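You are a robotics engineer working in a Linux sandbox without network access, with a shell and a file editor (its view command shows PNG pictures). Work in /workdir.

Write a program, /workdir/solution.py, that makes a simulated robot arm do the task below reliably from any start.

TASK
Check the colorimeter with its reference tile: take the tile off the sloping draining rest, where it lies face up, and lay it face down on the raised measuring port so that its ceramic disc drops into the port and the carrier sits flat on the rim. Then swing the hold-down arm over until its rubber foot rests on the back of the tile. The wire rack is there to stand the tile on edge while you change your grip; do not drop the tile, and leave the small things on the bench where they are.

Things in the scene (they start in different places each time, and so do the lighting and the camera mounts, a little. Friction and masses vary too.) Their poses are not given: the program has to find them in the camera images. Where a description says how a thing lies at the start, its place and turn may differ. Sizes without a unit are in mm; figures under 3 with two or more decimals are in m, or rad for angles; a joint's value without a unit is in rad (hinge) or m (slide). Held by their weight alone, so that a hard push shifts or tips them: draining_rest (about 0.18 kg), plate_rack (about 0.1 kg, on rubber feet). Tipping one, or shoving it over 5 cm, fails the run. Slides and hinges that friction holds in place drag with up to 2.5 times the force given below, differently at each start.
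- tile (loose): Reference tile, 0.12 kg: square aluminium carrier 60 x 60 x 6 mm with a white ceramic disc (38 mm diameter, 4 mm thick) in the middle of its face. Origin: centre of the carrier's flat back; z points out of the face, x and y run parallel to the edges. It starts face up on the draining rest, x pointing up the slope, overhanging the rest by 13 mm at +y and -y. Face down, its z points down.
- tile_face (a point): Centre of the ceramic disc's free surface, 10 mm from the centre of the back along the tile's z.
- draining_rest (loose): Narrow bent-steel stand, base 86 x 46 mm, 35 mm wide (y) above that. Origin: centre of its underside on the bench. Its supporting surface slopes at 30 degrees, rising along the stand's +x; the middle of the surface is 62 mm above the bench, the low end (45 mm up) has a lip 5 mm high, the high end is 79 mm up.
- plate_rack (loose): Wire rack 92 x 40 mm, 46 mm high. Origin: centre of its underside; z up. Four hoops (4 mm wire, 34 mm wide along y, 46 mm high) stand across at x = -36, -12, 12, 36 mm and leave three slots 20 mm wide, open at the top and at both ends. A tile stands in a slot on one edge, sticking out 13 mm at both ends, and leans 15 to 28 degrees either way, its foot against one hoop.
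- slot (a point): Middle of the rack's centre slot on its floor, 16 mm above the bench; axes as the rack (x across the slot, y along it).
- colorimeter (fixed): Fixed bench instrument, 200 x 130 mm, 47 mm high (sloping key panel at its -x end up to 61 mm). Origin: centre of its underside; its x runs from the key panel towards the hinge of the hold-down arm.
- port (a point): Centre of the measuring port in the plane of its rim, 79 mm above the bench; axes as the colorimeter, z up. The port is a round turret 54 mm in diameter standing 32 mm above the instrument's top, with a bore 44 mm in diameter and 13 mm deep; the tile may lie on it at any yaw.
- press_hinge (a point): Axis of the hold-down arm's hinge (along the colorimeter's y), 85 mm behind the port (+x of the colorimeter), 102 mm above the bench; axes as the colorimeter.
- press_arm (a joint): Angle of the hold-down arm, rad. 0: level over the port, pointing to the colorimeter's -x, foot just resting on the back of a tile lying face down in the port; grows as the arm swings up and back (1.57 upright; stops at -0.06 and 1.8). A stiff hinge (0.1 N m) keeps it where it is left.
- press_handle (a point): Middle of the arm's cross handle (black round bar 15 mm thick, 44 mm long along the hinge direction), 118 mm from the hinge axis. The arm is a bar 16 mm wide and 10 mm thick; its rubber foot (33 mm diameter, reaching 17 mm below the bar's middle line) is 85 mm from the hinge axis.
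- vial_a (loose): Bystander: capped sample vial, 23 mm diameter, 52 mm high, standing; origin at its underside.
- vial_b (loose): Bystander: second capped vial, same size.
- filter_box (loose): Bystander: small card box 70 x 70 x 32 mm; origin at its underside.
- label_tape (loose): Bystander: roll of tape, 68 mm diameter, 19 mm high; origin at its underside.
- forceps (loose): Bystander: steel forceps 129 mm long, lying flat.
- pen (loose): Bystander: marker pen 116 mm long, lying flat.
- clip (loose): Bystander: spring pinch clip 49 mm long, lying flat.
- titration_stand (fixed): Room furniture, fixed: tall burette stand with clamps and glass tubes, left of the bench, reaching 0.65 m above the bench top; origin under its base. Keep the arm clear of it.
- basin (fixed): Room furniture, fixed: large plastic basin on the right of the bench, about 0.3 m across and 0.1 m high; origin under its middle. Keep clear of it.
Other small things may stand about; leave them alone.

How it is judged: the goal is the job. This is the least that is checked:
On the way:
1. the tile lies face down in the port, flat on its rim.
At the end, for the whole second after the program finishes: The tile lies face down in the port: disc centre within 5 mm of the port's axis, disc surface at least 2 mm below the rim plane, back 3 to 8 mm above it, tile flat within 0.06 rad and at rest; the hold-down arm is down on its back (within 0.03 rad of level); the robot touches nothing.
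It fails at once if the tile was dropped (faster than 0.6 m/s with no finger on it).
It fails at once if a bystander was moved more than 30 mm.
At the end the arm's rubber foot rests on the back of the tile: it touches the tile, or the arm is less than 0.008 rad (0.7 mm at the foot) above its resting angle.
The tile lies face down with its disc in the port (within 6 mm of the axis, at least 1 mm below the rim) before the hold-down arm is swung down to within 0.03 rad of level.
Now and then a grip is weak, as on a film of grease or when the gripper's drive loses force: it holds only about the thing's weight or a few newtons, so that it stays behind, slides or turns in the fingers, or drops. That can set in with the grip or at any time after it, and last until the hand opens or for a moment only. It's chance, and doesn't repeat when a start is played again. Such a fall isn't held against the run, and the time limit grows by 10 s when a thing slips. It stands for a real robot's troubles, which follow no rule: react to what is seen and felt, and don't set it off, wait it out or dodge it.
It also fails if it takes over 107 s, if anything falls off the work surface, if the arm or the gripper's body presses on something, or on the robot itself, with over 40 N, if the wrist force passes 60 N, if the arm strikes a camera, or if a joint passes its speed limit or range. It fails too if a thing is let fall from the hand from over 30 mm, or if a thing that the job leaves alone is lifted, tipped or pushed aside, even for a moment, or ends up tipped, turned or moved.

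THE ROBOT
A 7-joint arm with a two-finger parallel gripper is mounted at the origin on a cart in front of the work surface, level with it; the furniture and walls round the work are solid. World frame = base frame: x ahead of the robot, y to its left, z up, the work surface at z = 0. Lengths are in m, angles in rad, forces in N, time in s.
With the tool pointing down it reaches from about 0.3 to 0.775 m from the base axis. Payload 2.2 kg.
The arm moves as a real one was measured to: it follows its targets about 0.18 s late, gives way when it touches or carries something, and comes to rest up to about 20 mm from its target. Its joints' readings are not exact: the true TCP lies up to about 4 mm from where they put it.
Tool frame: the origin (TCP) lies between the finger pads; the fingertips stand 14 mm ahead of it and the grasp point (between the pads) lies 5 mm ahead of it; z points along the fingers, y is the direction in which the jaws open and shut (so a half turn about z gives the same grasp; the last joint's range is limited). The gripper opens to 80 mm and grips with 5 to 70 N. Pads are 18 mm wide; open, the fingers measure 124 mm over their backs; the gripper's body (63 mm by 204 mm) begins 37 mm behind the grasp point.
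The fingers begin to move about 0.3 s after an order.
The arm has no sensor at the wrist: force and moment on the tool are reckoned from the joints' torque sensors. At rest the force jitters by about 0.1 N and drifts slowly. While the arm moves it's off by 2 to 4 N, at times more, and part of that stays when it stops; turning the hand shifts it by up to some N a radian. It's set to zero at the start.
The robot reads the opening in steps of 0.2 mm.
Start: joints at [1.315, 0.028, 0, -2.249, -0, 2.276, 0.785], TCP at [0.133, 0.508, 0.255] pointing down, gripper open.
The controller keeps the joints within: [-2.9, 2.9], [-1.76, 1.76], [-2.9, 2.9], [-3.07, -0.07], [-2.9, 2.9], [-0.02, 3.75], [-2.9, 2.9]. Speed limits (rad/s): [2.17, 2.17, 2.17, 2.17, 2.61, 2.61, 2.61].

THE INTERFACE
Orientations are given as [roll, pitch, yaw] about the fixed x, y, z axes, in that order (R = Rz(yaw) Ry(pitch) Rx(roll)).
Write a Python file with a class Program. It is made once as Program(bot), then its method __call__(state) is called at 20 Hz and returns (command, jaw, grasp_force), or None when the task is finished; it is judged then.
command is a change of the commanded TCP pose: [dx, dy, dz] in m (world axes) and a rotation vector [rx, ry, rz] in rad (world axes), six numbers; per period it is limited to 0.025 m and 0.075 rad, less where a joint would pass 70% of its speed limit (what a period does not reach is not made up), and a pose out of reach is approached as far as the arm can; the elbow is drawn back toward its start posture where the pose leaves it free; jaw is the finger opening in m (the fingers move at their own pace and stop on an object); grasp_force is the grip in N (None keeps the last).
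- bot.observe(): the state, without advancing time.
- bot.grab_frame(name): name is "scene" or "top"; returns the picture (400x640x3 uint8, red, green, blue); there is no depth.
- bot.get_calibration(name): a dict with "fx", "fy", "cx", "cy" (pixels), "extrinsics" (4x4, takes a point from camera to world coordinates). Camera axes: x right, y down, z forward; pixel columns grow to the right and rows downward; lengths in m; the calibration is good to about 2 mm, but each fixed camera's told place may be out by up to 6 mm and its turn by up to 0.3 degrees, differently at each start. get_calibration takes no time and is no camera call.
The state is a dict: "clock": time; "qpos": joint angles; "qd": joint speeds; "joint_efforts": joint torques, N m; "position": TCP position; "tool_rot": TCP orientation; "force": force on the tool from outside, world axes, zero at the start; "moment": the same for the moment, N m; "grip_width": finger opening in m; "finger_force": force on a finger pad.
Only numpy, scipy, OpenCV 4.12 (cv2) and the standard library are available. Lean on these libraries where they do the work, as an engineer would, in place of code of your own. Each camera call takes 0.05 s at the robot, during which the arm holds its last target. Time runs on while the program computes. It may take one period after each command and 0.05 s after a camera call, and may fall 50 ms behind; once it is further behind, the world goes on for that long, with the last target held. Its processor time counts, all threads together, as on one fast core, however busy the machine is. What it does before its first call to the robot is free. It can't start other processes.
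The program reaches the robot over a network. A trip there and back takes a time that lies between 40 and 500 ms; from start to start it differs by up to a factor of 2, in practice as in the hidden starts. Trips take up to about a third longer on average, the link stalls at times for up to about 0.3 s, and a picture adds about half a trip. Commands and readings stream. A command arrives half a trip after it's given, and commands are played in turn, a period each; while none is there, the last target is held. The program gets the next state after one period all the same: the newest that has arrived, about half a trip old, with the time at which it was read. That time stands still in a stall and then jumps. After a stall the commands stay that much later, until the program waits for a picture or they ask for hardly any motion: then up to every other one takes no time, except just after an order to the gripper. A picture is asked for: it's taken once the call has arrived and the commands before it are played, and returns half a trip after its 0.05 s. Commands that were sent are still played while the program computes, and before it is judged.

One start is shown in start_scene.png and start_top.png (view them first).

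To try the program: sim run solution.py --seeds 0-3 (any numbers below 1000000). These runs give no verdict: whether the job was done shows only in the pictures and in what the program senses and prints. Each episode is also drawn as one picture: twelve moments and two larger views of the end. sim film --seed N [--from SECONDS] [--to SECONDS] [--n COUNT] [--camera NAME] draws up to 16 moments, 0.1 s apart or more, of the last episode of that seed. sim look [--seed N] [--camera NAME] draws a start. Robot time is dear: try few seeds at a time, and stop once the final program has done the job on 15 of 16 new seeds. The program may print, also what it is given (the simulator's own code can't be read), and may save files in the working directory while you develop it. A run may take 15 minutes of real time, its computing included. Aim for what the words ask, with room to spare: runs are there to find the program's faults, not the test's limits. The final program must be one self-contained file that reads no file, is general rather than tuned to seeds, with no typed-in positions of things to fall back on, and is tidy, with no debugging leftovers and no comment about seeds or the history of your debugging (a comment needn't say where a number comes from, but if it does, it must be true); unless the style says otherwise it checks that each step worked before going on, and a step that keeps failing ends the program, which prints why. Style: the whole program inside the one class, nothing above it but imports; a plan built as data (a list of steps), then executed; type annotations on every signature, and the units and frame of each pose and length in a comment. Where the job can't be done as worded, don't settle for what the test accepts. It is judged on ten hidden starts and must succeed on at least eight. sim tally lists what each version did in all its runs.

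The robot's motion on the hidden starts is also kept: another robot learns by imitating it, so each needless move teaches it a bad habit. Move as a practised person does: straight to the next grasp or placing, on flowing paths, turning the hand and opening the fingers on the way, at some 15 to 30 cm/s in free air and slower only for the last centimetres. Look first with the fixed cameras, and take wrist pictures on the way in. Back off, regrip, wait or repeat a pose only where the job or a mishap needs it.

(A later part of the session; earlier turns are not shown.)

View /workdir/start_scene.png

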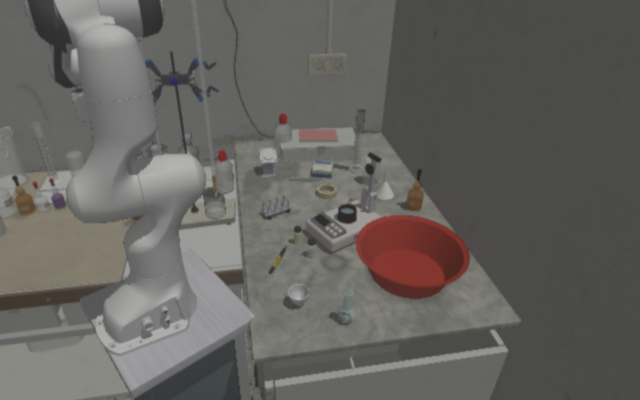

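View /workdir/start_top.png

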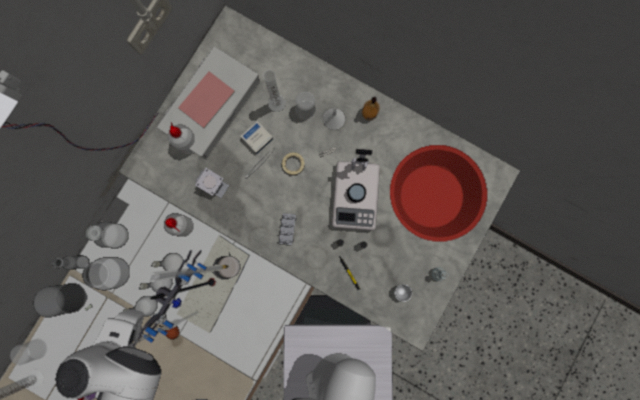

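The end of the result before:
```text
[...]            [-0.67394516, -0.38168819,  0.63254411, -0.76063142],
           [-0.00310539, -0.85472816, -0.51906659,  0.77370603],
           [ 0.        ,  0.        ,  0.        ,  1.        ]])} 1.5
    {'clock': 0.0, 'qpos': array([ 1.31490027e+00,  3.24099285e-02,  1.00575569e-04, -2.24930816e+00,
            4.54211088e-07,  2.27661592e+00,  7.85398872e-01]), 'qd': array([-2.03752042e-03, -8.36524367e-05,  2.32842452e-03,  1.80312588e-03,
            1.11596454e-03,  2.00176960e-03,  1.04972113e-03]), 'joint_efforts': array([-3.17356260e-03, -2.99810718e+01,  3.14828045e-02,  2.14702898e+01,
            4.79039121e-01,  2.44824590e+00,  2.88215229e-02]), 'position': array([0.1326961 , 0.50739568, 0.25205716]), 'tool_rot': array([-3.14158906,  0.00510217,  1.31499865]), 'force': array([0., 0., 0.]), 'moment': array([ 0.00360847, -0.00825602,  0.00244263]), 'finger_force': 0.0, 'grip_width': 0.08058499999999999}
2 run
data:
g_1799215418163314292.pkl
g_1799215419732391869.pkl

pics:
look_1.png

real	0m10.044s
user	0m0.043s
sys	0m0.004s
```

```bash
cd /workdir; mv data/g_1799215418163314292.pkl data/s0.pkl; mv data/g_1799215419732391869.pkl data/s1.pkl
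cat > grab.py <<'E'
import numpy as np, pickle, time
class Program:
    def __init__(s, bot):
        s.bot=bot
    def __call__(s, st):
        d={'st':st}
        for n in ('top','scene'):
            d[n]=[s.bot.grab_frame(n)]
            d[n+'_cal']=s.bot.get_calibration(n)
        f='data/g_%d.pkl'%time.time_ns()
        print('FILE',f, s.bot.observe()['clock'])
        pickle.dump(d,open(f,'wb'))
        return None
E
sim run grab.py --seeds 2-23 > g.log; python3 - <<'E'
import re,os
t=open('/workdir/g.log').read()
for m in re.finditer(r'seed (\d+):.*?FILE (\S+) (\S+)',t,re.S):
    os.rename('/workdir/'+m[2],'/workdir/data/s%s.pkl'%m[1]); print(m[1],m[3],end='; ')
E
cat > common.py <<'E'
import numpy as np, cv2, pickle
def load(s): return pickle.load(open('/workdir/data/s%d.pkl'%s,'rb'))
def proj(c,P):
    T=np.array(c['extrinsics']); q=(np.asarray(P)-T[:3,3])@T[:3,:3]
    return np.stack([c['fx']*q[...,0]/q[...,2]+c['cx'],c['fy']*q[...,1]/q[...,2]+c['cy']],-1)
def ortho(img,c,z,x0,x1,y0,y1,res):
    xs=np.arange(x1,x0,-res); ys=np.arange(y1,y0,-res)
    X,Y=np.meshgrid(xs,ys,indexing='ij'); uv=proj(c,np.stack([X,Y,X*0+z],-1)).astype(np.float32)
    return cv2.remap(img,uv[...,0],uv[...,1],cv2.INTER_CUBIC)
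E
python3 - <<'E'
import sys; sys.path.insert(0,'/workdir')
from common import *
for k in range(2):
    ims=[ortho(load(s)['top'][0],load(s)['top_cal'],0.05,0.3,0.8,-0.2,0.55,0.00125) for s in range(12*k,12*k+12)]
    cv2.imwrite('/workdir/z%d.png'%k,np.vstack([np.hstack(ims[i:i+3]) for i in range(0,12,3)])[...,::-1])
E
```

View /workdir/z0.png

View /workdir/z1.png

```text
2 0.7583; 3 0.5; 4 0.4917; 5 0.9083; 6 0.55; 7 0.5333; 8 0.5; 9 0.5583; 10 0.5583; 11 0.5333; 12 0.5333; 13 0.7333; 14 0.4833; 15 0.5833; 16 0.8; 17 0.575; 18 0.5083; 19 0.675; 20 0.65; 21 0.6167; 22 0.4833; 23 0.55;
```

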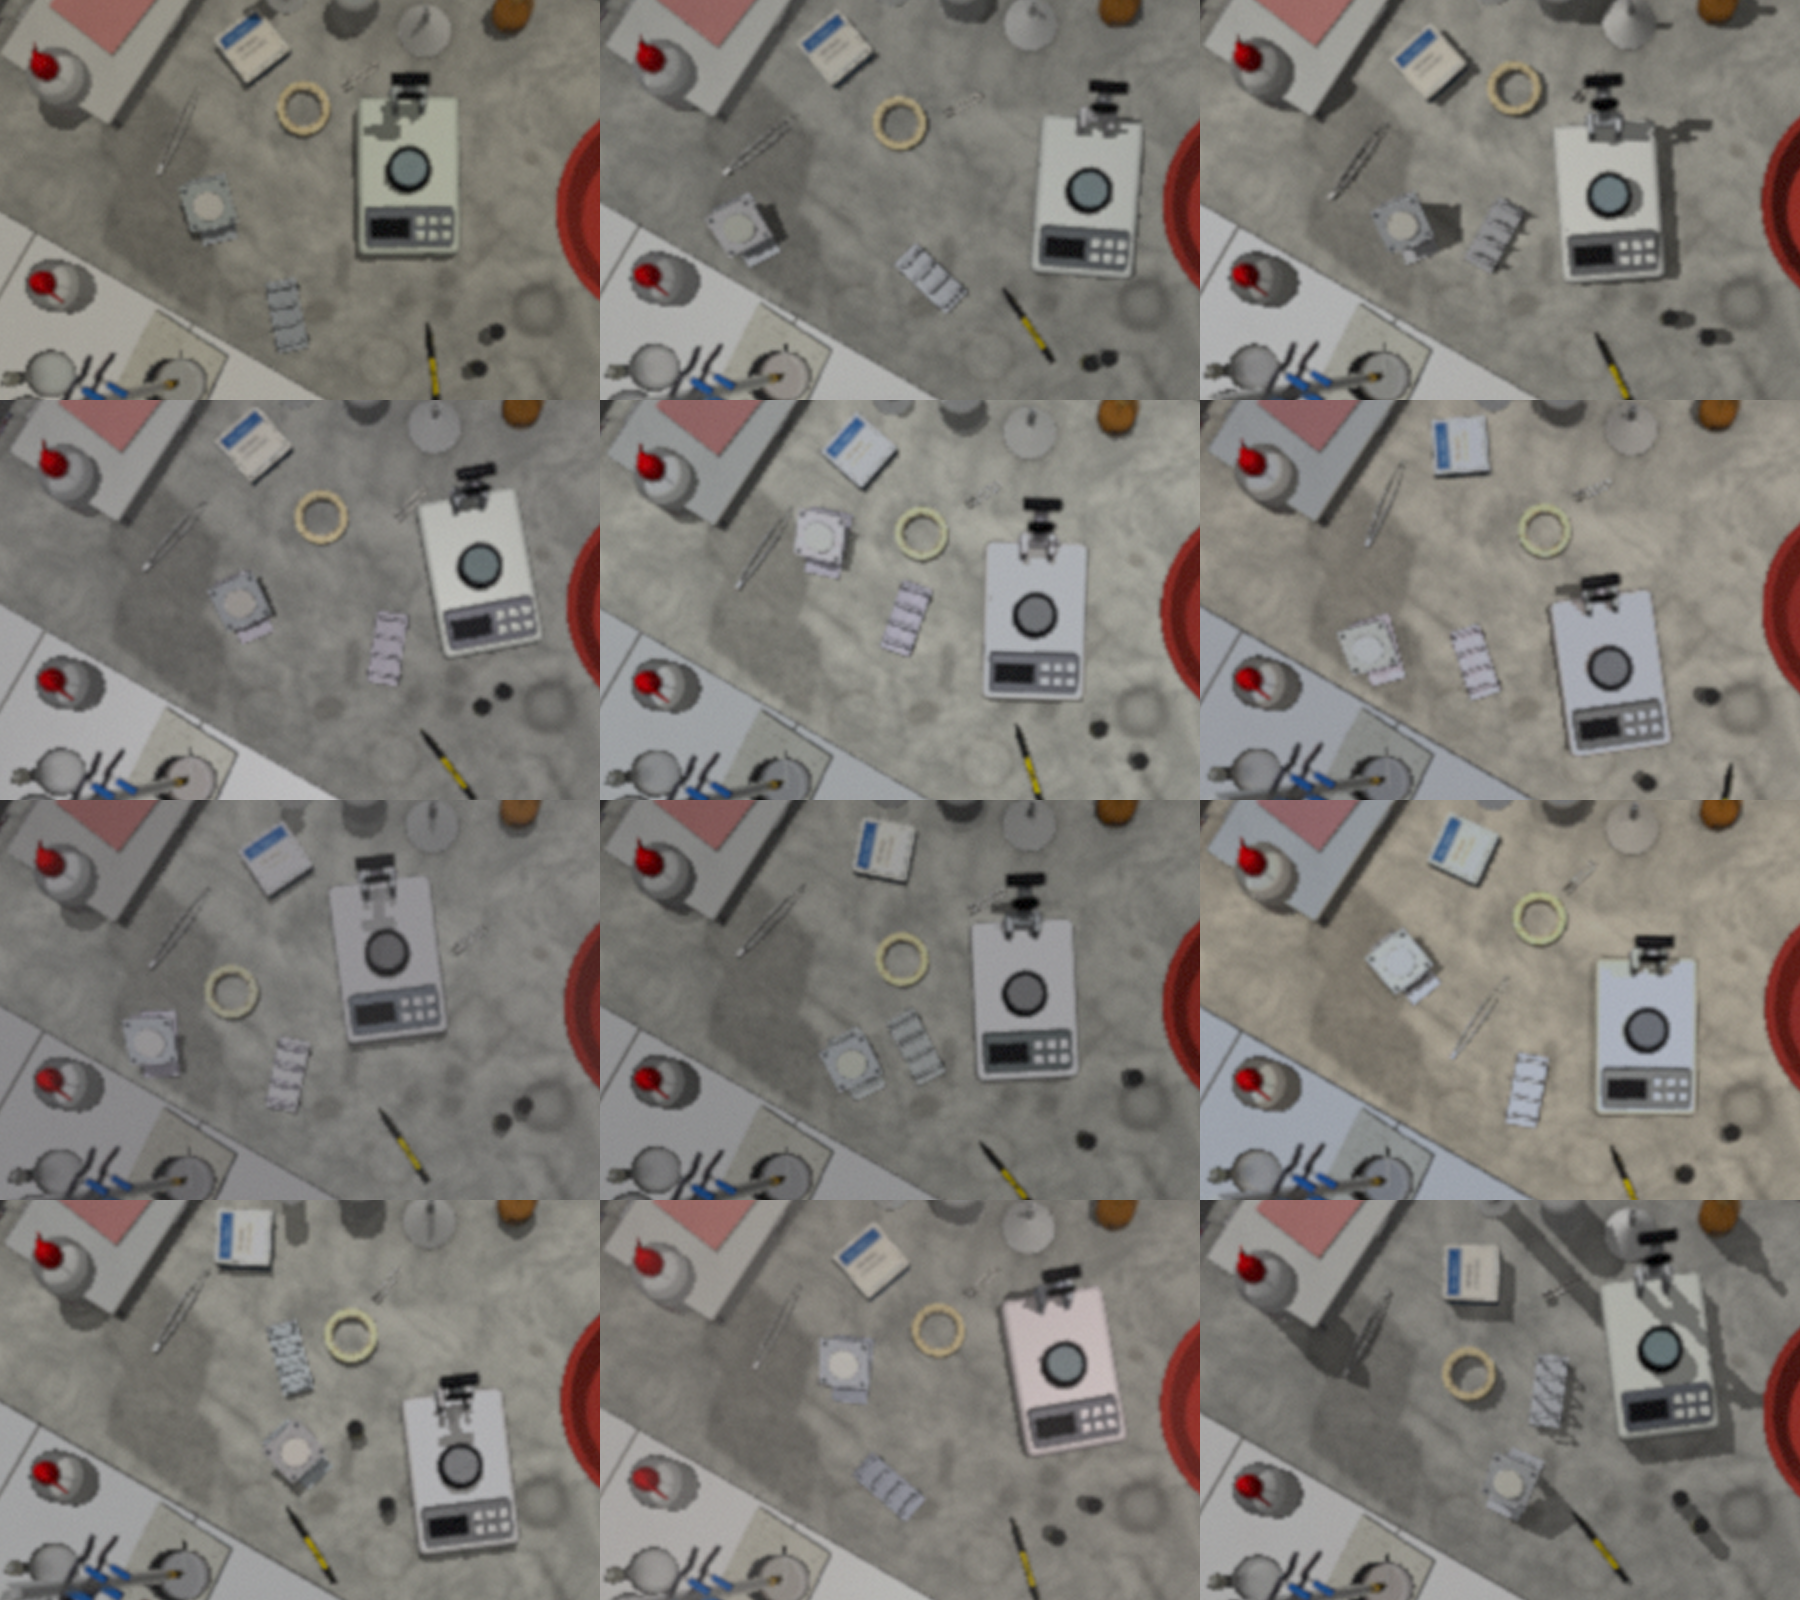

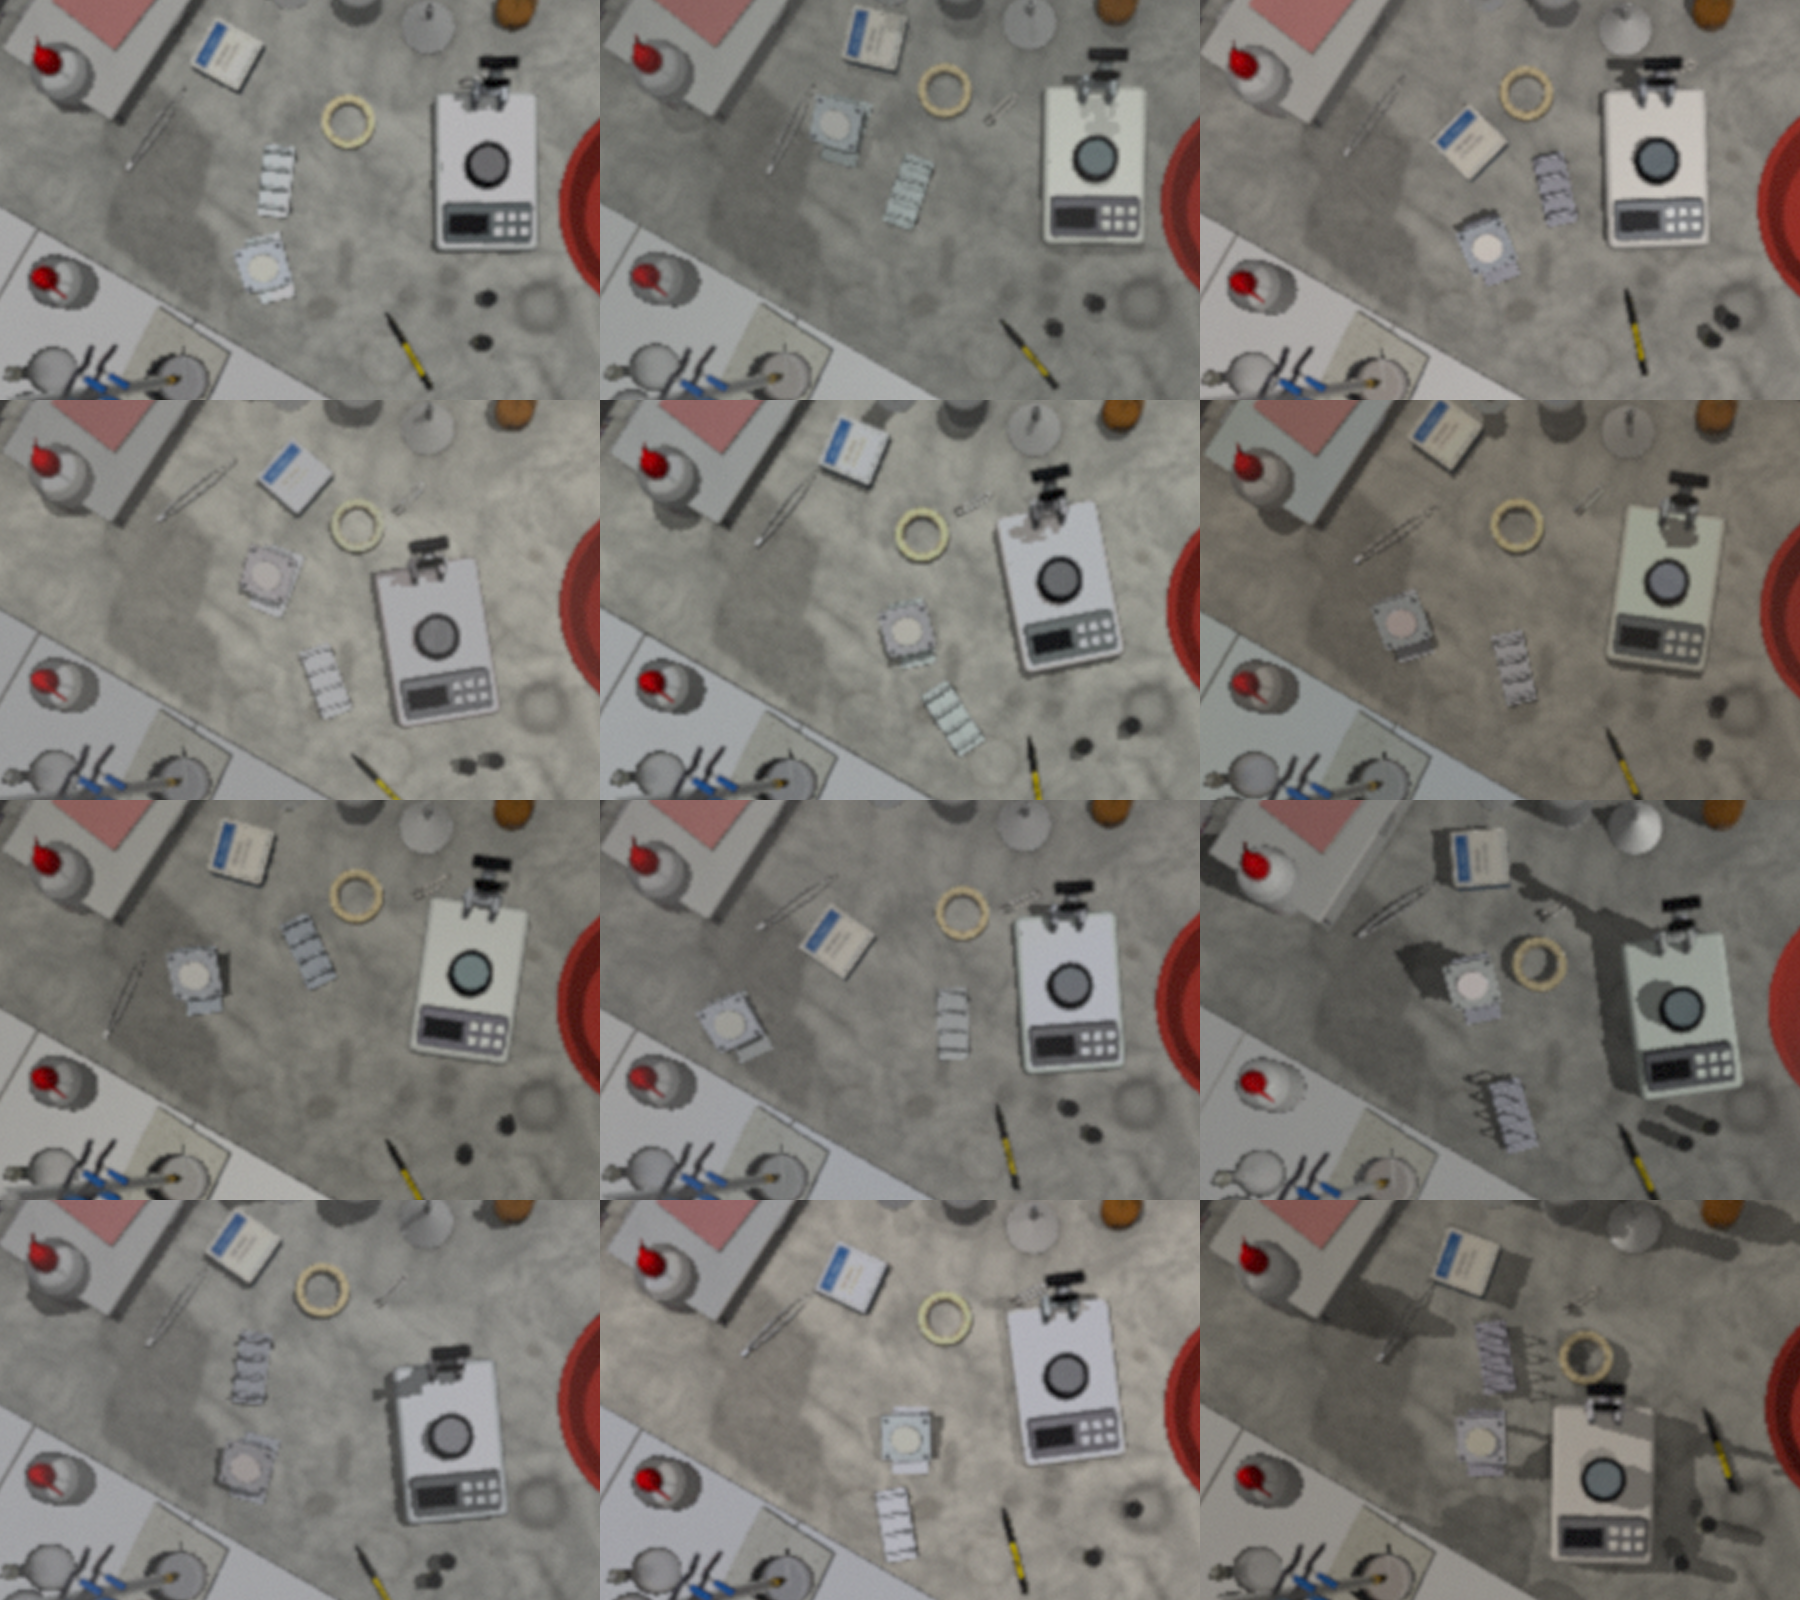

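```bash
cd /workdir; cat > t1.py <<'E'
from common import *
# rough by-eye centres in the ortho mosaics (px): tile, rack, port
R={0:((208,205),(286,314),(408,168)),1:((140,230),(332,278),(490,190)),2:((203,222),(297,234),(409,194)),3:((240,202),(387,248),(480,165)),4:((220,137),(307,218),(435,214)),5:((168,247),(275,262),(409,267)),
6:((150,242),(288,274),(388,152)),7:((251,263),(316,248),(425,193)),8:((200,160),(328,290),(446,230)),9:((295,251),(290,159),(460,265)),10:((243,163),(290,287),(464,164)),11:((309,284),(350,192),(461,148)),
12:((263,268),(276,181),(487,164)),13:((235,123),(309,190),(496,158)),14:((286,247),(355,187),(457,160)),15:((267,176),(326,283),(437,236)),16:((307,230),(353,318),(460,180)),17:((200,222),(314,268),(466,182)),
18:((193,174),(308,152),(470,172)),19:((130,223),(353,224),(470,185)),20:((272,184),(312,312),(481,208)),21:((245,267),(251,169),(451,236)),22:((306,240),(296,324),(466,175)),23:((280,241),(296,157),(404,279))}
def w(s,k,z):
    c=load(s)['top_cal']; u,v=R[s][k]; P=np.array([0.8-v*.00125,0.55-u*.00125,0.05]); o=c['extrinsics'][:3,3]
    return o+(P-o)*(z-o[2])/(P[2]-o[2])
def crop(img,uv,h,k):
    M=np.array([[1/k,0,uv[0]-h],[0,1/k,uv[1]-h]]); return cv2.warpAffine(img,M,(2*h*k,2*h*k),flags=cv2.INTER_LANCZOS4|cv2.WARP_INVERSE_MAP)
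def st(x): 
    x=x.astype(float); lo,hi=np.percentile(x,[0.2,99.8]); return np.clip((x-lo)/(hi-lo)*255,0,255).astype(np.uint8)
if __name__=='__main__':
  for k,z in ((0,.07),(1,.016)):
    rows=[]
    for ss in (range(0,5),range(5,10),range(10,15)):
      for n in ('top','scene'):
        rows.append(np.hstack([st(crop(load(s)[n][0],proj(load(s)[n+'_cal'],w(s,k,z)-[0,0,.015*(k==0)]),25,6)) for s in ss]))
    cv2.imwrite('z%d.png'%k,np.vstack(rows)[...,::-1])
E
python3 t1.py
```

View /workdir/z0.png

View /workdir/z1.png

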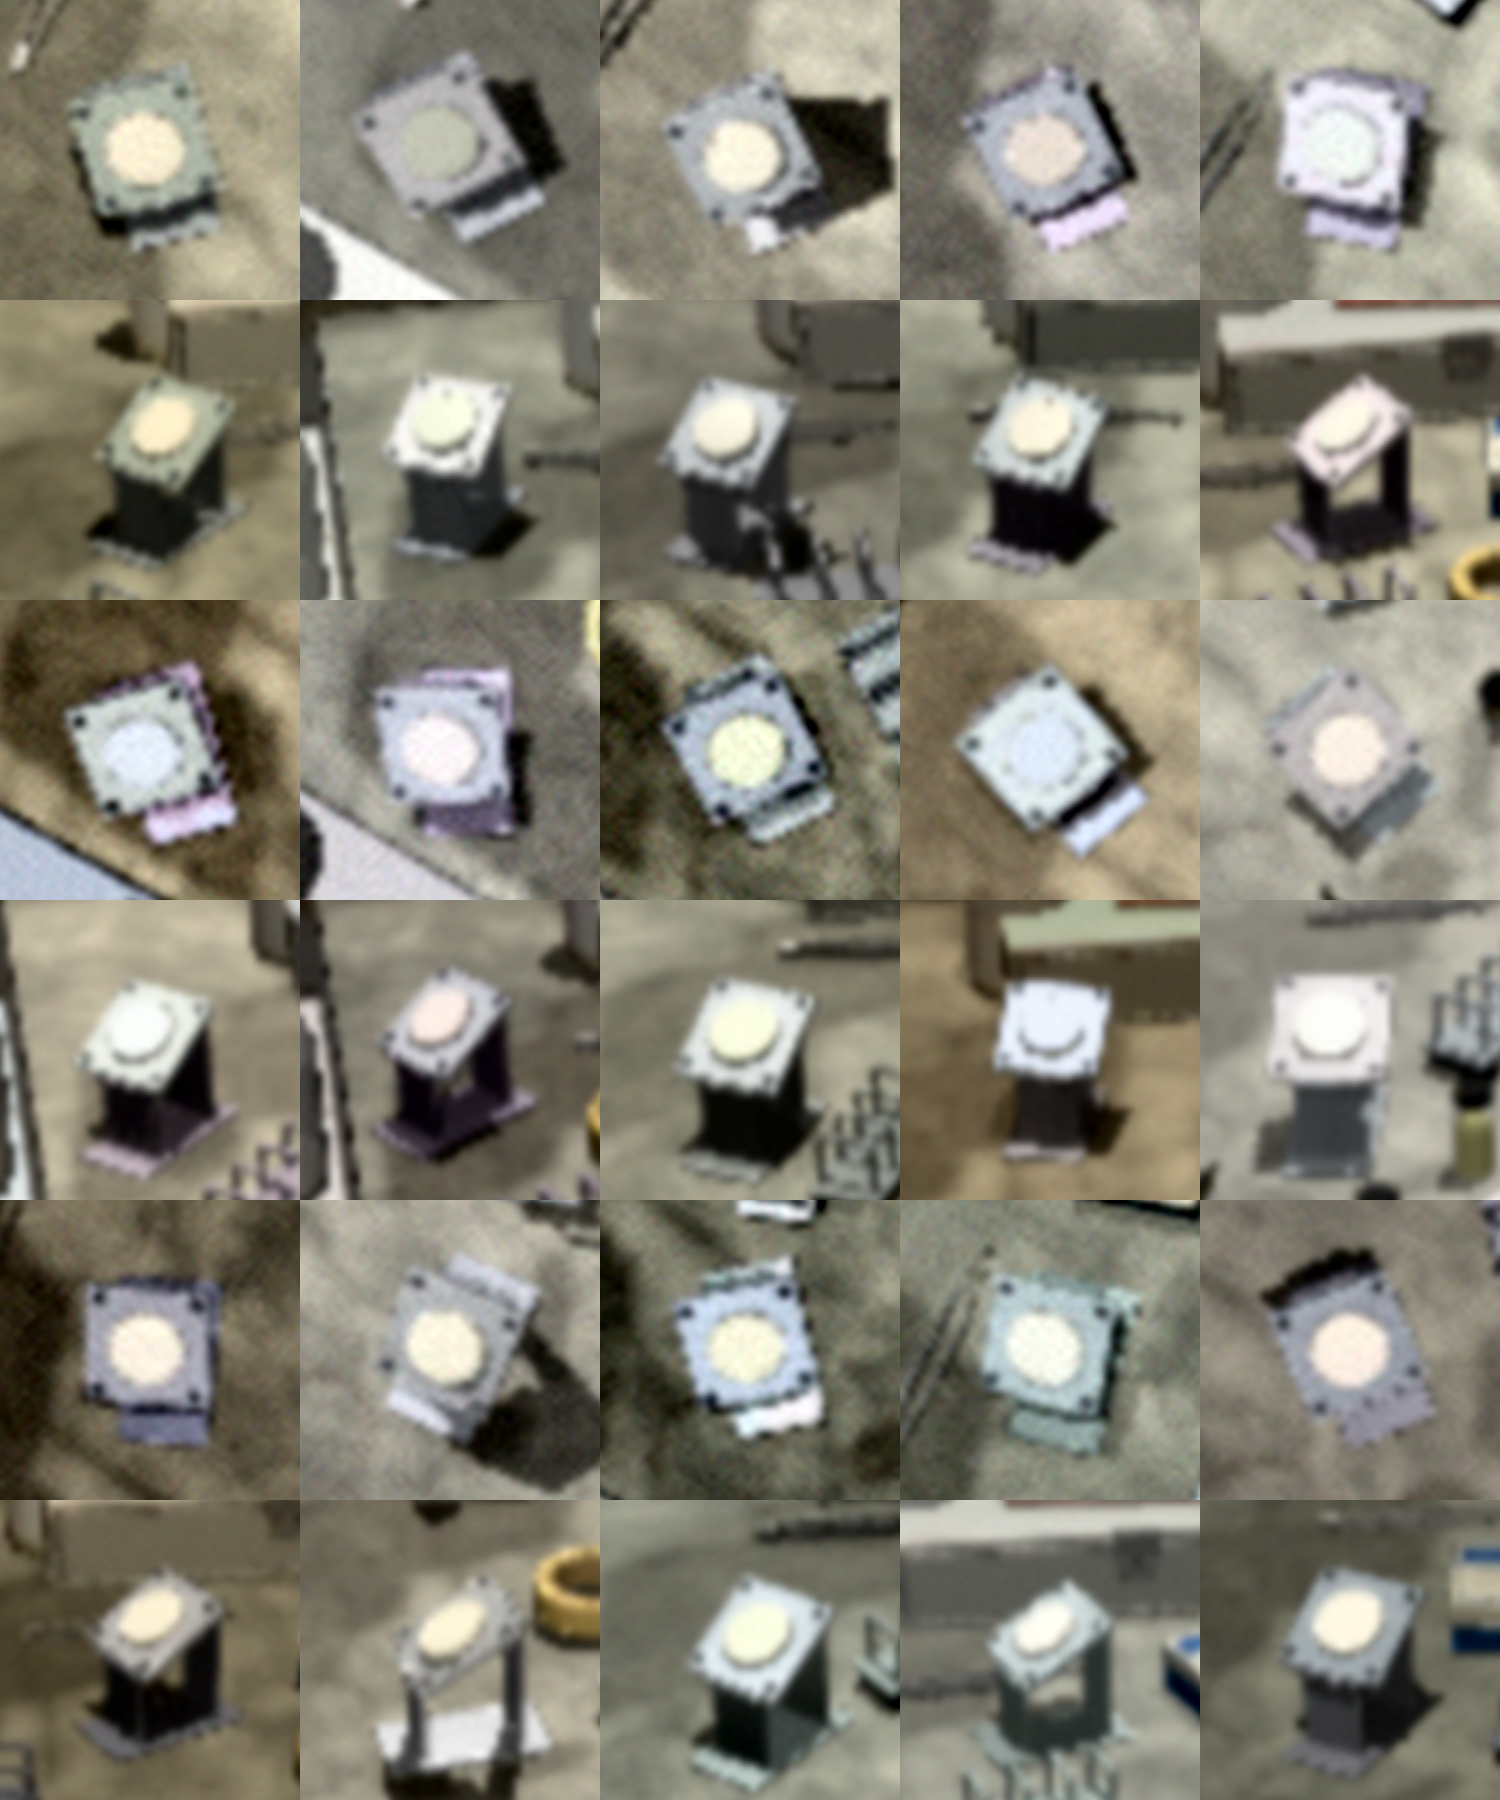

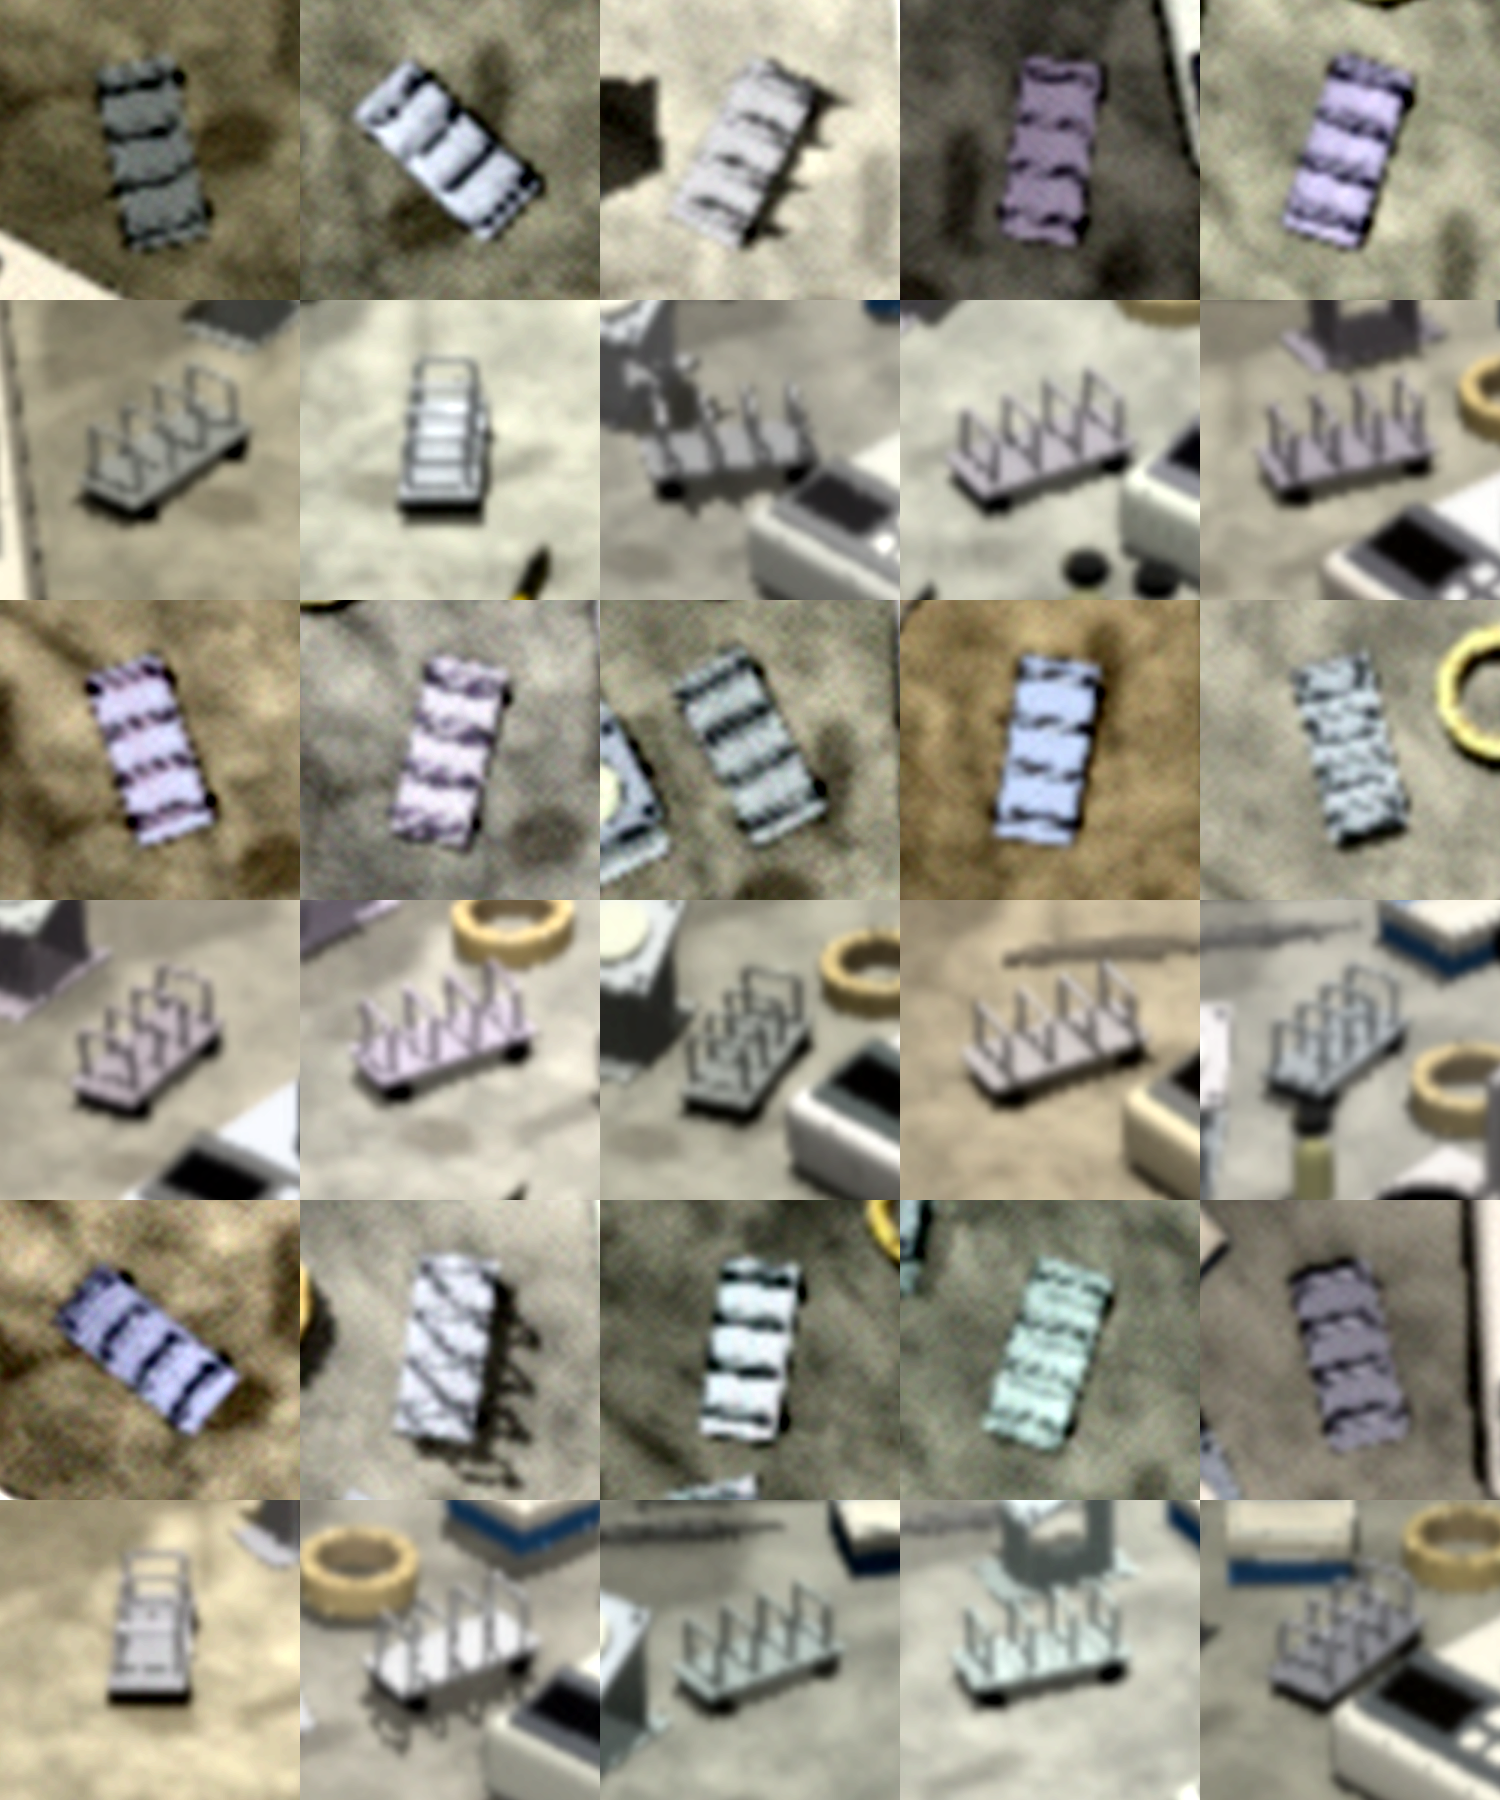

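```bash
cd /workdir; cat > t2.py <<'E'
from common import *
d=load(4)
out=[]
for n,(u0,v0,w,h) in (('top',(20,180,320,220)),('scene',(0,0,320,260))):
    k=5
    im=cv2.resize(d[n][0][v0:v0+h,u0:u0+w],None,fx=k,fy=k,interpolation=cv2.INTER_CUBIC)
    im=np.clip(im*1.3,0,255).astype(np.uint8)
    p=(proj(d[n+'_cal'],d['st']['position'])-[u0,v0]+.5)*k
    cv2.circle(im,tuple(int(x) for x in p),8,(255,0,0),2)
    cv2.imwrite('z_%s.png'%n,im[...,::-1])
E
python3 t2.py; sim look --seed 4 --camera foo
```

View /workdir/z_top.png

View /workdir/z_scene.png

```text
refused: cameras: scene, top
```

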